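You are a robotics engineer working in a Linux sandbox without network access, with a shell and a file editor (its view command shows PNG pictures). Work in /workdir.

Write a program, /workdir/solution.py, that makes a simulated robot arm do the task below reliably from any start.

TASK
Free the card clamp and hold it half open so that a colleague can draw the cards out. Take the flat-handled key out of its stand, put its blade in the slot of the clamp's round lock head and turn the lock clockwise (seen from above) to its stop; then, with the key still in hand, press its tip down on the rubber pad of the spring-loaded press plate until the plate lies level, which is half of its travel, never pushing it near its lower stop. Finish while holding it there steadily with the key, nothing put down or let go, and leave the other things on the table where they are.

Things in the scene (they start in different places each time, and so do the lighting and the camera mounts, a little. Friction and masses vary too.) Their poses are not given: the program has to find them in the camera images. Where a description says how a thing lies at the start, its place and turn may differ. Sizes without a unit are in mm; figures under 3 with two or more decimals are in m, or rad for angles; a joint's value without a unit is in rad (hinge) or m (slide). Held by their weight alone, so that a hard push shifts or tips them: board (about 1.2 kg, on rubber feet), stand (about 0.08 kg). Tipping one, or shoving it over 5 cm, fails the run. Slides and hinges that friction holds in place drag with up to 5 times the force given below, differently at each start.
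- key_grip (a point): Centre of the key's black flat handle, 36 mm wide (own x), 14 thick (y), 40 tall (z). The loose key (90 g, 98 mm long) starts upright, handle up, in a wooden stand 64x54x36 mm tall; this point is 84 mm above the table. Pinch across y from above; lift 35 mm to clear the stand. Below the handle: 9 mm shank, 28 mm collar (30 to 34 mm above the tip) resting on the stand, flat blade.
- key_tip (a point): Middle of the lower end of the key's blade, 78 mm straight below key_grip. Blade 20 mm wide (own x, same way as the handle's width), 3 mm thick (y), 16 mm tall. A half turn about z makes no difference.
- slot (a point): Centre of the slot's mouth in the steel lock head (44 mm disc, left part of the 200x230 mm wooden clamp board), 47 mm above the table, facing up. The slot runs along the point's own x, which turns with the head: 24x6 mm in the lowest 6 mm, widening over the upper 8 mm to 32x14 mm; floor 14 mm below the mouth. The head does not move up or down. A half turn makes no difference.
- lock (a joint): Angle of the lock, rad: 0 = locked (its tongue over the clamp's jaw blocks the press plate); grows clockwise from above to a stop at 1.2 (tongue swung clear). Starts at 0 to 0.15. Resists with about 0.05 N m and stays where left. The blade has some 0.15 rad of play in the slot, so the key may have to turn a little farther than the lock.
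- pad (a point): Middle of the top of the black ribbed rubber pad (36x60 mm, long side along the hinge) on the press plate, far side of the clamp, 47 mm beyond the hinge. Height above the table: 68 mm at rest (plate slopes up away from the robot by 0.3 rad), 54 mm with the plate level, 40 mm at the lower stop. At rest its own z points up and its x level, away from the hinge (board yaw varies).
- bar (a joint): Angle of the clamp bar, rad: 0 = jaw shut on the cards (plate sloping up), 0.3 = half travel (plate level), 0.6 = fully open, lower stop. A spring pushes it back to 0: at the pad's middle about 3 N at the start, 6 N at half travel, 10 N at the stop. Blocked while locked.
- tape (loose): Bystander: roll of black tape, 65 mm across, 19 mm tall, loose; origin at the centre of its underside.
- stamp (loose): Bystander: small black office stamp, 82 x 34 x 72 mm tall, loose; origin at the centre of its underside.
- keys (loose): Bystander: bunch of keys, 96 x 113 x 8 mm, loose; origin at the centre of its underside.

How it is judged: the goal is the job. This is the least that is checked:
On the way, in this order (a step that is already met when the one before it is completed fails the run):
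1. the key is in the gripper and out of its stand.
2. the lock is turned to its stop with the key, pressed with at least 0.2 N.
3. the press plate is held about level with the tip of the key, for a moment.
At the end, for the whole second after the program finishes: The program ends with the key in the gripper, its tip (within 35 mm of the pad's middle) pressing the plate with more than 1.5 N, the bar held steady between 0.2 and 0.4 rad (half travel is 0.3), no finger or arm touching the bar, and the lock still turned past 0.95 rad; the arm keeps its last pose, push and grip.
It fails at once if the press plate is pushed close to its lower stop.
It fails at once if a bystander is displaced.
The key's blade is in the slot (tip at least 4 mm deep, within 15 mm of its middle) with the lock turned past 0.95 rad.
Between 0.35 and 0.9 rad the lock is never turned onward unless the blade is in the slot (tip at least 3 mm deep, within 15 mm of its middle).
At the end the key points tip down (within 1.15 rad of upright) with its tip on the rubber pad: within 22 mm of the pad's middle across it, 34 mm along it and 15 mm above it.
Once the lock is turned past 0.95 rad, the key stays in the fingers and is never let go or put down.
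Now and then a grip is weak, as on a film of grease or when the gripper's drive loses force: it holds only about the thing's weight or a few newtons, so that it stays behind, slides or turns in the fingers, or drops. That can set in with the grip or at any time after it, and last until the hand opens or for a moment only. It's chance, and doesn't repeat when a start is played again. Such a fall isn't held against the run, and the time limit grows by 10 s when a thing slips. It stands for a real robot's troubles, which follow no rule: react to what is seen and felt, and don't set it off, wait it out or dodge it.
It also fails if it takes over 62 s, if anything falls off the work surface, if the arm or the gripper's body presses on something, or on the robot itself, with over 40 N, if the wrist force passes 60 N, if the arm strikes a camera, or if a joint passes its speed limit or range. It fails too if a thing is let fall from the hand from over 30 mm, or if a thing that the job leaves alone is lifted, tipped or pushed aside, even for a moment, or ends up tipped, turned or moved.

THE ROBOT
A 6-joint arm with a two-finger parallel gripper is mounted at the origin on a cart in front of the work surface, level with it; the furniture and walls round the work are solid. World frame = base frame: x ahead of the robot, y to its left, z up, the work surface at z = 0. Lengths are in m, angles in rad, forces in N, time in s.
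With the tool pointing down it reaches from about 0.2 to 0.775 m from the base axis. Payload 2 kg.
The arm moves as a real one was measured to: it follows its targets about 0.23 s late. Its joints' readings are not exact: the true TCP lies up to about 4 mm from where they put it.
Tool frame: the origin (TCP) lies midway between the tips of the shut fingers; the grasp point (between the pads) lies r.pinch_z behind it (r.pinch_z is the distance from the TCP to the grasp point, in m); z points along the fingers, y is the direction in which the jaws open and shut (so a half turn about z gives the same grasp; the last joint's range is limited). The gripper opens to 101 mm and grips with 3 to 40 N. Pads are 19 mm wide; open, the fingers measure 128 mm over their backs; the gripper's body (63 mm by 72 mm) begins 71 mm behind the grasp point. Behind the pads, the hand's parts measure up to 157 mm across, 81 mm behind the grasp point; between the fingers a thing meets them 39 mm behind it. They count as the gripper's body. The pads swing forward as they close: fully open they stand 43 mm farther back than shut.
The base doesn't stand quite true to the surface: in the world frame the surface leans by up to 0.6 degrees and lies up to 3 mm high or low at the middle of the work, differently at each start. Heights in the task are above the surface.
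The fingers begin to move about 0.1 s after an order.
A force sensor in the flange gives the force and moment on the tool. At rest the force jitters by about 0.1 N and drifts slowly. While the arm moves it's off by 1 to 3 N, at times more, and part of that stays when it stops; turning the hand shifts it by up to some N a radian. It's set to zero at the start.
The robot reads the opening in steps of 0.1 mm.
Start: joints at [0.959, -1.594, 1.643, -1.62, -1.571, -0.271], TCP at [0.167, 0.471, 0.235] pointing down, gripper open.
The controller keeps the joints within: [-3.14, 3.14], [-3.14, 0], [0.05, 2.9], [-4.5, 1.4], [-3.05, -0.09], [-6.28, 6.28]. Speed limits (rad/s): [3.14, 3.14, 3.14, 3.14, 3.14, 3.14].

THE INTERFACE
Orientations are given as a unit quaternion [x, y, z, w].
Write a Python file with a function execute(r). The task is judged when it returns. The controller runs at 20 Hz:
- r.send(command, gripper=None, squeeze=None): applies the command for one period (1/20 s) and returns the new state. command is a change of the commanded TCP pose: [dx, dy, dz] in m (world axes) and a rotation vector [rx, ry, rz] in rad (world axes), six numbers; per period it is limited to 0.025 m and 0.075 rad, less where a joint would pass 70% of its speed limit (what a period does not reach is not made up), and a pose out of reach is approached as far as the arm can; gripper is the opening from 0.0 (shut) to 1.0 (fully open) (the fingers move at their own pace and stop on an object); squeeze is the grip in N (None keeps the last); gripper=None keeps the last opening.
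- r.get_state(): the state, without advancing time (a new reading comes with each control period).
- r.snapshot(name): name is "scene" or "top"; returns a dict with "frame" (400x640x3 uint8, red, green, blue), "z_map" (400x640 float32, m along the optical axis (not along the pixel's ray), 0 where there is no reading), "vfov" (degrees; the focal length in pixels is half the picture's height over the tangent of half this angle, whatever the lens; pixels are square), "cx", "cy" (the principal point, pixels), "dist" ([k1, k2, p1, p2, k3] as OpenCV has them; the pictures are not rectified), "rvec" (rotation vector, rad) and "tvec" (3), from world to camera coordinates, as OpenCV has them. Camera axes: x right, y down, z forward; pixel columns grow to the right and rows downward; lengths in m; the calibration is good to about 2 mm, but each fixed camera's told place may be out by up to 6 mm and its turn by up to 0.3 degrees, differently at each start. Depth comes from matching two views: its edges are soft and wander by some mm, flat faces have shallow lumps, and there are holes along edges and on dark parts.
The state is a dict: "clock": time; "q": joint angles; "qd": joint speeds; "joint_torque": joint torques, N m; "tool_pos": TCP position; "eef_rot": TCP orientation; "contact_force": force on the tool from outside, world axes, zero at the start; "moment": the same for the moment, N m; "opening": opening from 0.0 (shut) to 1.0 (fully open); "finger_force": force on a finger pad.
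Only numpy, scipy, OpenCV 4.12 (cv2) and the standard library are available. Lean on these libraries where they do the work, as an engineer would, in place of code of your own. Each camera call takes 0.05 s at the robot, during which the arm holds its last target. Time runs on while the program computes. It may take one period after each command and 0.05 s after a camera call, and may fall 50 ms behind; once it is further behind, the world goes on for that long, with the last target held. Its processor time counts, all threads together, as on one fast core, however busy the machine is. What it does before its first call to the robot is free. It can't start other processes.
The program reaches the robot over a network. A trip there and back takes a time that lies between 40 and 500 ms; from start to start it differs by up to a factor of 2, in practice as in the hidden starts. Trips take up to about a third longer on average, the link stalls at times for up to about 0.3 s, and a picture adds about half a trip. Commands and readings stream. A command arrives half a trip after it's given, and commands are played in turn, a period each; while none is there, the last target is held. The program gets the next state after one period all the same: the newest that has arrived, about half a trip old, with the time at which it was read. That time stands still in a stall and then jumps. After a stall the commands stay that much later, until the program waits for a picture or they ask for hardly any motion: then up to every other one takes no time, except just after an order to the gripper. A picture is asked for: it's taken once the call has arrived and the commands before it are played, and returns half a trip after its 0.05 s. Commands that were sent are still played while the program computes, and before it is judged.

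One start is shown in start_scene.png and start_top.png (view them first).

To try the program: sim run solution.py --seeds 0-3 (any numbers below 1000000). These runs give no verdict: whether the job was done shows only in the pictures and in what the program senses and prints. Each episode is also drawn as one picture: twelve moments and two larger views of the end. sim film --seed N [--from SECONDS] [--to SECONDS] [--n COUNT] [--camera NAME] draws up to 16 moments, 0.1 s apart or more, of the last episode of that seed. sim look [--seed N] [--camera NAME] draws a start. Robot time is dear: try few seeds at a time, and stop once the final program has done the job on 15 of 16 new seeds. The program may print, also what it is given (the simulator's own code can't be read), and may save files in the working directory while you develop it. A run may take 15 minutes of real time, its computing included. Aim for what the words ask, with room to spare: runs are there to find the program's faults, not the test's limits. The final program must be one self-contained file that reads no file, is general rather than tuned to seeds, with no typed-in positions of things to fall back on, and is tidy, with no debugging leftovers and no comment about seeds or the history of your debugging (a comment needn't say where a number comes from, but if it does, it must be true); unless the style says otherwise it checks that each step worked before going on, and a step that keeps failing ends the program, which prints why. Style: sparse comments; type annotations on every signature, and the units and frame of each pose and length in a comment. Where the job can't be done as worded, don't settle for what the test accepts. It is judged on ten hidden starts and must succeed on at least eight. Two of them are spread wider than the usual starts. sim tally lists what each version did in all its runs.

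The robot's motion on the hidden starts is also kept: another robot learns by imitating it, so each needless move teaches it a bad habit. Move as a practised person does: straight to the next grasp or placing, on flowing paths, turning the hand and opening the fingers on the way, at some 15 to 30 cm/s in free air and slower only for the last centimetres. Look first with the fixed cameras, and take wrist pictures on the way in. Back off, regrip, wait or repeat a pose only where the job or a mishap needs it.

View /workdir/start_scene.png

View /workdir/start_top.png

```bash
cd /workdir; ls -la; sim --help; sim run --help; sim look --help; sim film --help; nproc; python3 -c "import matplotlib; print('mpl')"
```

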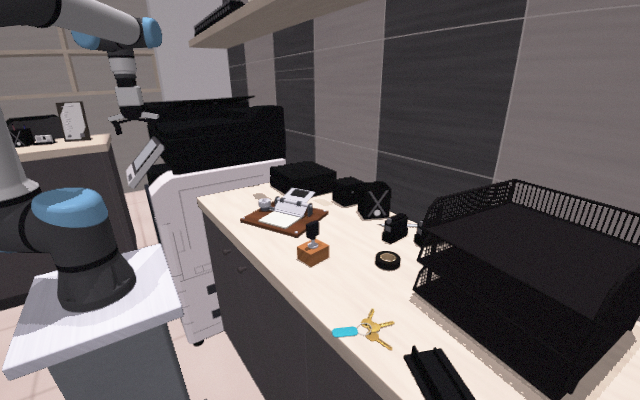

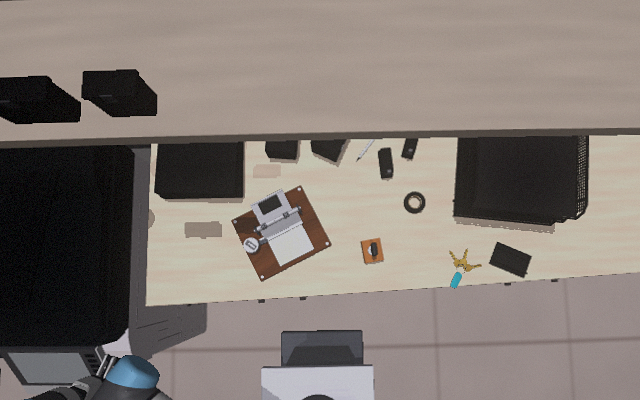

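```text
total 820
drwxr-xr-x  3 agent agent   4096 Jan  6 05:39 .
drwxr-xr-x 23 root  root    4096 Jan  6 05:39 ..
drwxr-xr-x  2 agent agent   4096 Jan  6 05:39 pics
-rw-r--r--  1 agent agent 420589 Jan  1  1970 start_scene.png
-rw-r--r--  1 agent agent 403660 Jan  1  1970 start_top.png
usage: sim [-h] {run,look,film,tally} ...

positional arguments:
  {run,look,film,tally}

options:
  -h, --help            show this help message and exit
usage: sim run [-h] [--seeds SEEDS] [--film] program

positional arguments:
  program

options:
  -h, --help     show this help message and exit
  --seeds SEEDS
  --film
usage: sim look [-h] [--seed SEED] [--camera CAMERA]

options:
  -h, --help       show this help message and exit
  --seed SEED
  --camera CAMERA
usage: sim film [-h] [--seed SEED] [--from START] [--to STOP] [--n N]
                [--camera CAMERA]

options:
  -h, --help       show this help message and exit
  --seed SEED
  --from START
  --to STOP
  --n N
  --camera CAMERA
4
Traceback (most recent call last):
  File "<string>", line 1, in <module>
    import matplotlib; print('mpl')
    ^^^^^^^^^^^^^^^^^
ModuleNotFoundError: No module named 'matplotlib'
```

```bash
cd /workdir; mkdir -p data; cat > grab.py <<'E'
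import pickle,time,os,glob
def execute(r):
    s=r.get_state()
    d={'s':s,'pz':r.pinch_z}
    for k in range(2):
      for n in('top','scene'):
        d[n+str(k)]=r.snapshot(n); print(n,r.get_state()['clock'])
    print(s,r.pinch_z,[a for a in dir(r) if a[0]!='_'])
    for n in('top','scene'): print({k:v for k,v in d[n+'0'].items() if k not in('frame','z_map')})
    pickle.dump(d,open('/workdir/data/g%d.pkl'%time.time_ns(),'wb'))
E
time sim run grab.py --seeds 0-3; ls data pics; sim tally
```

```text
seed 0: ran (1.91 s)
  peaks (forces smoothed over 0.04 s; joint_speed as a share of its limit): {'wrist_N': 0.02, 'joint_speed': 0.0}
  printed:
    top 0.1167
    scene 0.275
    top 0.425
    scene 0.575
    {'clock': 0.0, 'q': array([ 0.958692, -1.5939  ,  1.6434  , -1.6203  , -1.5708  , -0.271308]), 'qd': array([ 0.00110602, -0.00045107, -0.00245625, -0.00064079, -0.00210209,
           -0.00052477]), 'joint_torque': array([ 3.32605043e-02, -2.13143474e+01, -2.24849181e+01, -2.43586102e+00,
           -1.52765589e-02,  1.90554644e-02]), 'tool_pos': array([0.16711209, 0.47123974, 0.23499387]), 'eef_rot': array([8.16773447e-01, 5.76958522e-01, 2.34806417e-06, 1.11032091e-06]), 'contact_force': array([0., 0., 0.]), 'moment': array([-5.97932999e-05, -8.41310832e-04,  5.08917672e-04]), 'finger_force': 0.0, 'opening': 1.0003174603174603} 0.015 ['Unreachable', 'get_state', 'pinch_z', 'send', 'snapshot']
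    {'vfov': 45.34527955568291, 'cx': 328.2637417379706, 'cy': 206.7413751806199, 'dist': array([-0.05291726,  0.        ,  0.        ,  0.        ,  0.        ]), 'rvec': array([ 2.14754182, -2.14243586,  0.15080058]), 'tvec': array([-0.03925067,  0.59845886,  1.31015244])}
    {'vfov': 69.04524766582483, 'cx': 319.2345721690737, 'cy': 201.66780872969494, 'dist': array([-0.05102601,  0.        ,  0.        ,  0.        ,  0.        ]), 'rvec': array([ 1.87903769, -0.59981136,  0.35838777]), 'tvec': array([-0.50530305,  0.18954625,  0.63075138])}
seed 1: ran (2.13 s)
  peaks (forces smoothed over 0.04 s; joint_speed as a share of its limit): {'wrist_N': 0.02, 'joint_speed': 0.0}
  printed:
    top 0.1583
    scene 0.3667
    top 0.575
    scene 0.7833
    {'clock': 0.0, 'q': array([ 0.958704, -1.5939  ,  1.6434  , -1.6203  , -1.5708  , -0.271296]), 'qd': array([-0.00011864,  0.00066434, -0.0019454 , -0.00011931,  0.00146677,
            0.00127879]), 'joint_torque': array([ -0.17893885, -20.97267076, -22.48740439,  -2.44527361,
             0.03181268,   0.04442096]), 'tool_pos': array([0.16710644, 0.47124174, 0.23499387]), 'eef_rot': array([8.16773447e-01, 5.76958522e-01, 2.34807749e-06, 1.11029274e-06]), 'contact_force': array([0., 0., 0.]), 'moment': array([0.00975127, 0.00650047, 0.00367439]), 'finger_force': 0.0, 'opening': 1.0003174603174603} 0.015 ['Unreachable', 'get_state', 'pinch_z', 'send', 'snapshot']
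    {'vfov': 45.34527955568291, 'cx': 328.2637417379706, 'cy': 206.7413751806199, 'dist': array([-0.05291726,  0.        ,  0.        ,  0.        ,  0.        ]), 'rvec': array([ 2.14643602, -2.18731226,  0.12744413]), 'tvec': array([-0.04425208,  0.56649154,  1.32136506])}
    {'vfov': 69.04524766582483, 'cx': 319.2345721690737, 'cy': 201.66780872969494, 'dist': array([-0.05102601,  0.        ,  0.        ,  0.        ,  0.        ]), 'rvec': array([ 1.89701825, -0.59376195,  0.38191468]), 'tvec': array([-0.5218094 ,  0.18907144,  0.60283654])}
seed 2: ran (1.95 s)
  peaks (forces smoothed over 0.04 s; joint_speed as a share of its limit): {'wrist_N': 0.02, 'joint_speed': 0.0}
  printed:
    top 0.1333
    scene 0.2917
    top 0.4583
    scene 0.6167
    {'clock': 0.0, 'q': array([ 0.958704, -1.5939  ,  1.6434  , -1.6203  , -1.5708  , -0.271296]), 'qd': array([-0.00063032, -0.00096724,  0.00202893,  0.00015762,  0.00163737,
           -0.00123036]), 'joint_torque': array([ 8.61728899e-02, -2.15115973e+01, -2.24813934e+01, -2.43290292e+00,
           -9.66556298e-03, -3.43269539e-02]), 'tool_pos': array([0.16710644, 0.47124174, 0.23499387]), 'eef_rot': array([8.16773447e-01, 5.76958522e-01, 2.34807749e-06, 1.11029274e-06]), 'contact_force': array([0., 0., 0.]), 'moment': array([-0.00014969,  0.00141665,  0.00106828]), 'finger_force': 0.0, 'opening': 1.0003174603174603} 0.015 ['Unreachable', 'get_state', 'pinch_z', 'send', 'snapshot']
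    {'vfov': 45.34527955568291, 'cx': 328.2637417379706, 'cy': 206.7413751806199, 'dist': array([-0.05291726,  0.        ,  0.        ,  0.        ,  0.        ]), 'rvec': array([ 2.10982843, -2.17445448,  0.13951523]), 'tvec': array([-0.03240521,  0.58359669,  1.33453082])}
    {'vfov': 69.04524766582483, 'cx': 319.2345721690737, 'cy': 201.66780872969494, 'dist': array([-0.05102601,  0.        ,  0.        ,  0.        ,  0.        ]), 'rvec': array([ 1.9001123 , -0.57945086,  0.38845425]), 'tvec': array([-0.51428942,  0.16764191,  0.63171833])}
seed 3: ran (2.09 s)
  peaks (forces smoothed over 0.04 s; joint_speed as a share of its limit): {'wrist_N': 0.02, 'joint_speed': 0.0}
  printed:
    top 0.15
    scene 0.3417
    top 0.5417
    scene 0.7417
    {'clock': 0.0, 'q': array([ 0.958704, -1.5939  ,  1.6434  , -1.6203  , -1.5708  , -0.271296]), 'qd': array([-0.00097309,  0.00099449,  0.00031855,  0.00078038, -0.00064784,
           -0.00095178]), 'joint_torque': array([ 2.61349232e-01, -2.16402728e+01, -2.24866648e+01, -2.37711382e+00,
            2.82832583e-02, -6.83377026e-03]), 'tool_pos': array([0.16710644, 0.47124174, 0.23499387]), 'eef_rot': array([8.16773447e-01, 5.76958522e-01, 2.34807749e-06, 1.11029274e-06]), 'contact_force': array([0., 0., 0.]), 'moment': array([-0.00767663,  0.00120237,  0.00585209]), 'finger_force': 0.0, 'opening': 1.0003174603174603} 0.015 ['Unreachable', 'get_state', 'pinch_z', 'send', 'snapshot']
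    {'vfov': 45.34527955568291, 'cx': 328.2637417379706, 'cy': 206.7413751806199, 'dist': array([-0.05291726,  0.        ,  0.        ,  0.        ,  0.        ]), 'rvec': array([ 2.13369646, -2.16131489,  0.14033955]), 'tvec': array([-0.04301023,  0.57883962,  1.3284667 ])}
    {'vfov': 69.04524766582483, 'cx': 319.2345721690737, 'cy': 201.66780872969494, 'dist': array([-0.05102601,  0.        ,  0.        ,  0.        ,  0.        ]), 'rvec': array([ 1.9025198 , -0.5291123 ,  0.40110939]), 'tvec': array([-0.50882207,  0.16312147,  0.62476129])}
4 run
data:
g1799213993225754024.pkl
g1799213993252110519.pkl
g1799213993538443376.pkl
g1799213993605071800.pkl

pics:
version 1, grab.py: 4 runs, on seeds 0-3; peak wrist force 0 N, highest fall 0 mm, largest shift of a thing to be left alone 0 mm
The program as it stands hasn't run.

real	0m11.713s
user	0m0.042s
sys	0m0.008s
```

```bash
cd /workdir; sim run grab.py --seeds 4-15 | grep -E "seed|scene 0.[0-9]*$" | head -40; cat > v.py <<'E'
import pickle,glob,cv2,numpy as np
F=sorted(glob.glob('data/g*.pkl'))
def cloud(s):
    f=200/np.tan(np.radians(s['vfov'])/2);K=np.array([[f,0,s['cx']],[0,f,s['cy']],[0,0,1]])
    u,v=np.meshgrid(np.arange(640.),np.arange(400.))
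    n=cv2.undistortPoints(np.stack([u,v],-1).reshape(-1,1,2),K,s['dist']).reshape(400,640,2)
    P=np.dstack([n,np.ones((400,640))])*s['z_map'][...,None]
    R=cv2.Rodrigues(s['rvec'])[0]
    return (P-s['tvec'])@R, -R.T@s['tvec']
if __name__=='__main__':
  T=[];S=[]
  for f in F:
    d=pickle.load(open(f,'rb'));T.append(d['top0']['frame'][110:320,130:530]);S.append(d['scene0']['frame'][140:350,140:540])
  print(cloud(d['top0'])[1],cloud(d['scene0'])[1])
  for n,L in(('T',T),('S',S)):
    cv2.imwrite(f'pics/{n}.png',np.vstack([np.hstack(L[i:i+4]) for i in range(0,16,4)])[...,::-1])
E
python3 v.py
```

View /workdir/pics/T.png

View /workdir/pics/S.png

```text
seed 4: ran (1.99 s)
    scene 0.3083
    scene 0.65
seed 5: ran (1.93 s)
    scene 0.2833
    scene 0.6
seed 6: ran (2.21 s)
    scene 0.3917
    scene 0.85
seed 7: ran (2.02 s)
    scene 0.3167
    scene 0.6833
seed 8: ran (2.16 s)
    scene 0.375
    scene 0.8083
seed 9: ran (2.23 s)
    scene 0.4083
    scene 0.8667
seed 10: ran (2.1 s)
    scene 0.35
    scene 0.75
seed 11: ran (2.07 s)
    scene 0.3417
    scene 0.725
seed 12: ran (2.15 s)
    scene 0.375
    scene 0.8
seed 13: ran (2.02 s)
    scene 0.3167
    scene 0.6833
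seed 14: ran (1.88 s)
    scene 0.2583
    scene 0.55
seed 15: ran (2.02 s)
    scene 0.3167
    scene 0.6833
[ 0.38153722 -0.0736737   1.36930811] [ 0.12217363 -0.70377387  0.38487084]
```

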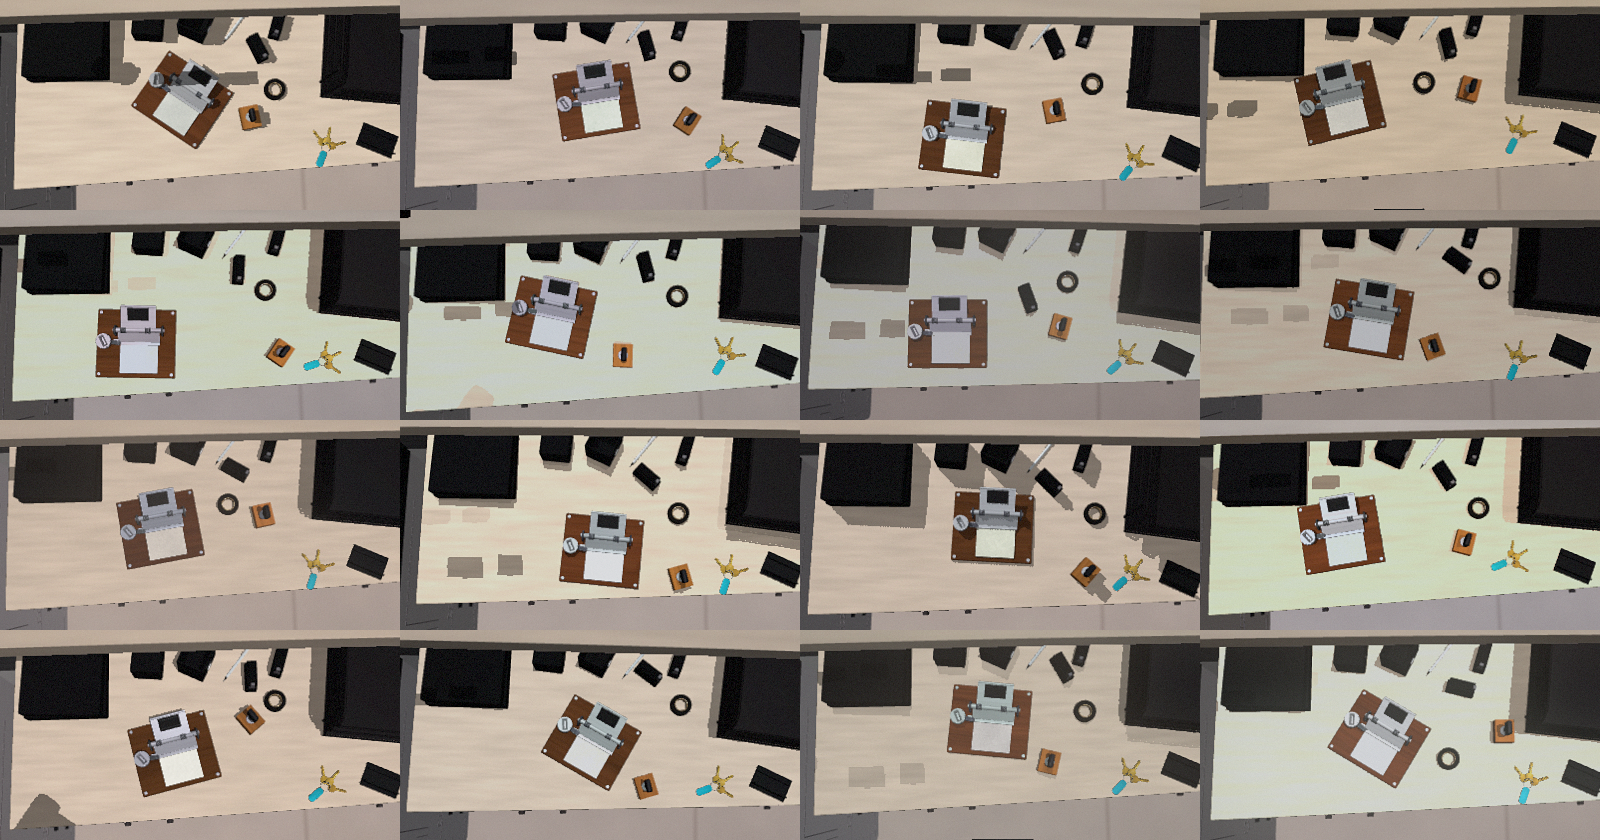

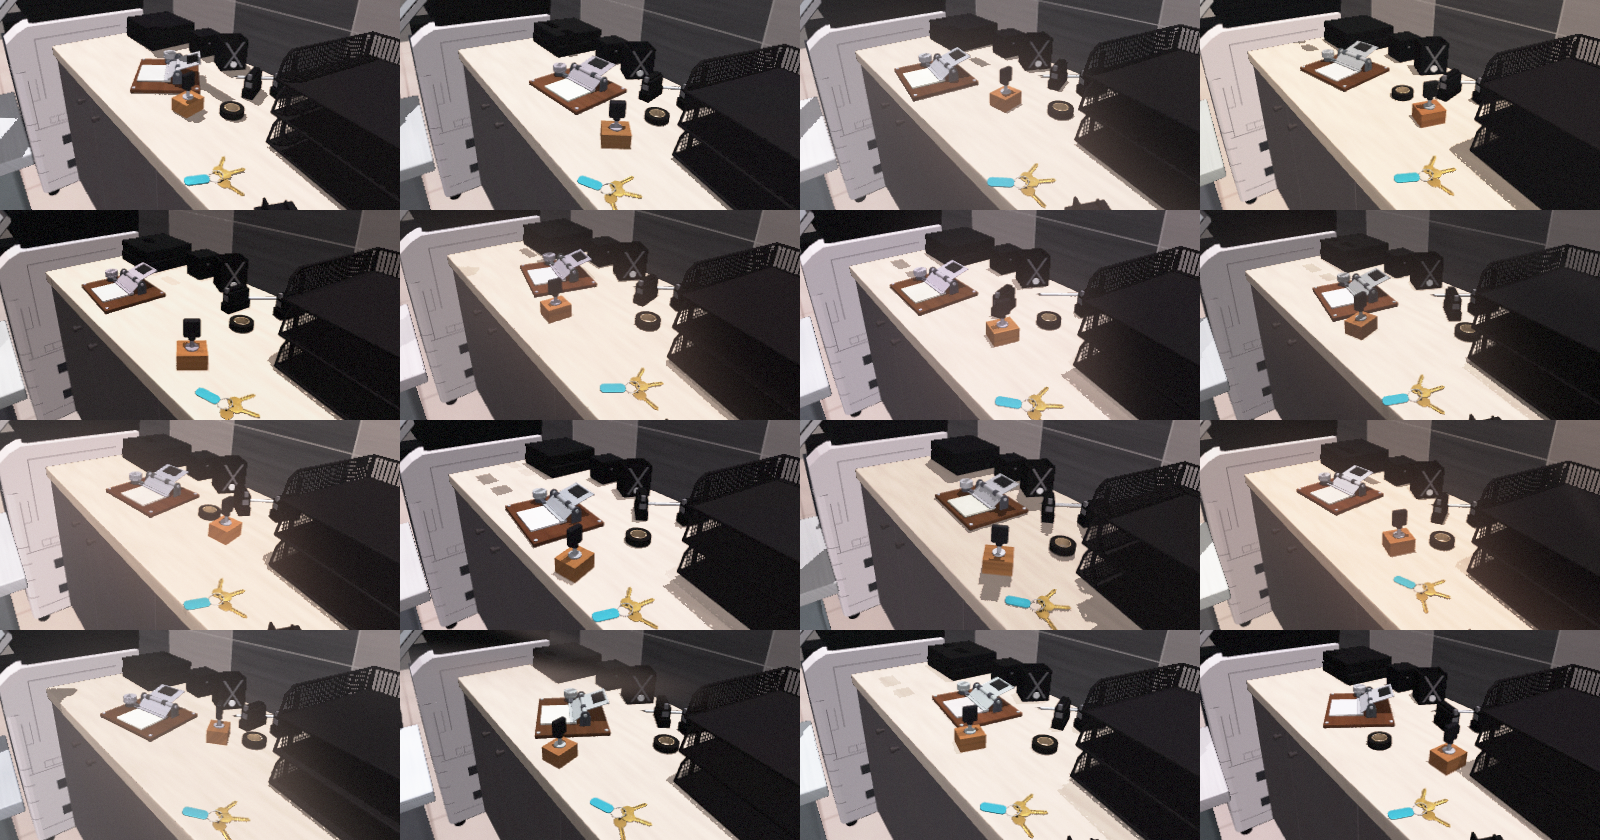

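```bash
cd /workdir; cat > v2.py <<'E'
from v import *
def proj(s,P):
    f=200/np.tan(np.radians(s['vfov'])/2);K=np.array([[f,0,s['cx']],[0,f,s['cy']],[0,0,1]])
    return cv2.projectPoints(P.reshape(-1,1,3).astype(float),s['rvec'],s['tvec'],K,s['dist'])[0].reshape(P.shape[:-1]+(2,))
if __name__=='__main__':
  rows=[]
  for i in(1,6):
    d=pickle.load(open(F[i],'rb'))
    for n,sl in(('top0',np.s_[160:300,220:440]),('scene0',np.s_[160:300,200:420])):
        s=d[n];P,_=cloud(s)
        h=cv2.applyColorMap(np.clip((P[...,2]+.02)/.13*255,0,255).astype('u1'),cv2.COLORMAP_TURBO);h[s['z_map']==0]=0
        rows.append(cv2.resize(np.hstack([s['frame'][sl][...,::-1],h[sl]]),None,fx=4,fy=4,interpolation=cv2.INTER_NEAREST))
  cv2.imwrite('pics/a.png',np.vstack(rows[:2]));cv2.imwrite('pics/b.png',np.vstack(rows[2:]))
  for f in F:
    d=pickle.load(open(f,'rb'));o=[]
    for n in('top0','top1','scene0','scene1'):
        P,_=cloud(d[n]);m=(d[n]['z_map']>0)&(abs(P[...,2])<.02)&(P[...,0]>.4)&(P[...,0]<.7)&(abs(P[...,1]+.05)<.4)
        p=P[m];k=np.ones(len(p),bool);A=np.c_[p[:,0]-.52,p[:,1],np.ones(len(p))]
        for _ in range(6):
            c=np.linalg.lstsq(A[k],p[k,2],rcond=None)[0];e=p[:,2]-A@c;k=abs(e)<2.5*e[k].std()
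        o+=[*c,e[k].std()]
    print(np.round(np.array(o)*1e3,1).tolist())
E
python3 v2.py
```

View /workdir/pics/a.png

View /workdir/pics/b.png

```text
[8.7, 9.2, 3.4, 3.7, 6.4, 8.9, 3.4, 3.8, 2.5, 12.6, -0.3, 1.4, 2.9, 13.2, -0.2, 1.3]
[12.2, -1.5, -5.1, 4.2, 10.4, -1.1, -5.1, 4.0, 28.8, 0.9, -3.2, 2.8, 25.5, 1.1, -3.4, 2.5]
[-0.7, 6.2, 4.2, 3.6, 2.4, 6.1, 4.1, 3.6, -1.9, 10.9, 7.0, 1.4, -2.8, 10.1, 6.8, 1.4]
[-6.4, 3.8, 2.8, 3.8, -5.8, 3.9, 2.8, 3.9, -6.0, 4.2, 1.5, 1.4, -5.9, 4.7, 1.6, 1.4]
[-11.9, 13.0, -1.5, 4.6, -10.7, 12.0, -1.8, 4.4, -6.3, 7.2, 0.9, 1.5, -6.5, 8.3, 1.2, 1.4]
[0.9, -0.4, -2.2, 4.4, 1.5, 0.3, -2.6, 4.2, -8.1, -2.2, 6.3, 1.4, -8.7, -0.8, 6.6, 1.4]
[-8.2, 1.5, 2.8, 4.5, -11.3, 2.4, 2.8, 4.4, -4.9, 2.4, 8.0, 1.4, -5.5, 2.6, 8.1, 1.4]
[11.4, 9.8, 0.8, 4.2, 11.7, 9.8, 0.7, 4.0, 3.2, 10.8, 1.6, 1.6, 2.1, 10.8, 1.5, 1.5]
[-5.5, 9.7, 2.7, 4.2, -0.8, 9.5, 2.5, 4.0, -6.9, 6.8, 7.8, 1.3, -7.2, 6.3, 7.6, 1.4]
[-10.6, -6.2, 1.2, 4.3, -11.4, -4.7, 1.6, 4.3, -7.1, 0.7, 3.5, 1.4, -7.1, 1.3, 3.7, 1.4]
[5.9, -2.5, -0.1, 3.6, 4.2, -3.2, 0.3, 3.7, 16.3, -3.9, -6.7, 3.4, 18.1, -3.8, -6.7, 3.5]
[-2.5, 1.1, -0.3, 4.3, -5.6, 2.4, -0.0, 4.4, 0.7, -2.7, 0.6, 1.5, 0.7, -1.9, 0.5, 1.5]
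[2.5, -4.6, 4.7, 3.6, 5.1, -4.4, 4.9, 3.8, 6.3, 0.3, 1.6, 1.4, 8.3, -0.2, 1.5, 1.5]
[9.2, -2.5, 2.3, 4.1, 7.7, -2.0, 2.5, 4.0, 9.7, -5.4, 1.3, 1.5, 9.4, -6.5, 0.8, 1.5]
[1.3, 3.3, 6.8, 3.6, 1.3, 2.9, 6.9, 3.5, -2.9, 4.2, 5.0, 1.5, -2.2, 4.3, 5.1, 1.3]
[3.7, 8.3, -0.1, 3.9, 4.0, 8.4, -0.2, 4.0, 6.2, 13.4, -2.2, 1.6, 5.8, 12.7, -2.3, 1.7]
```

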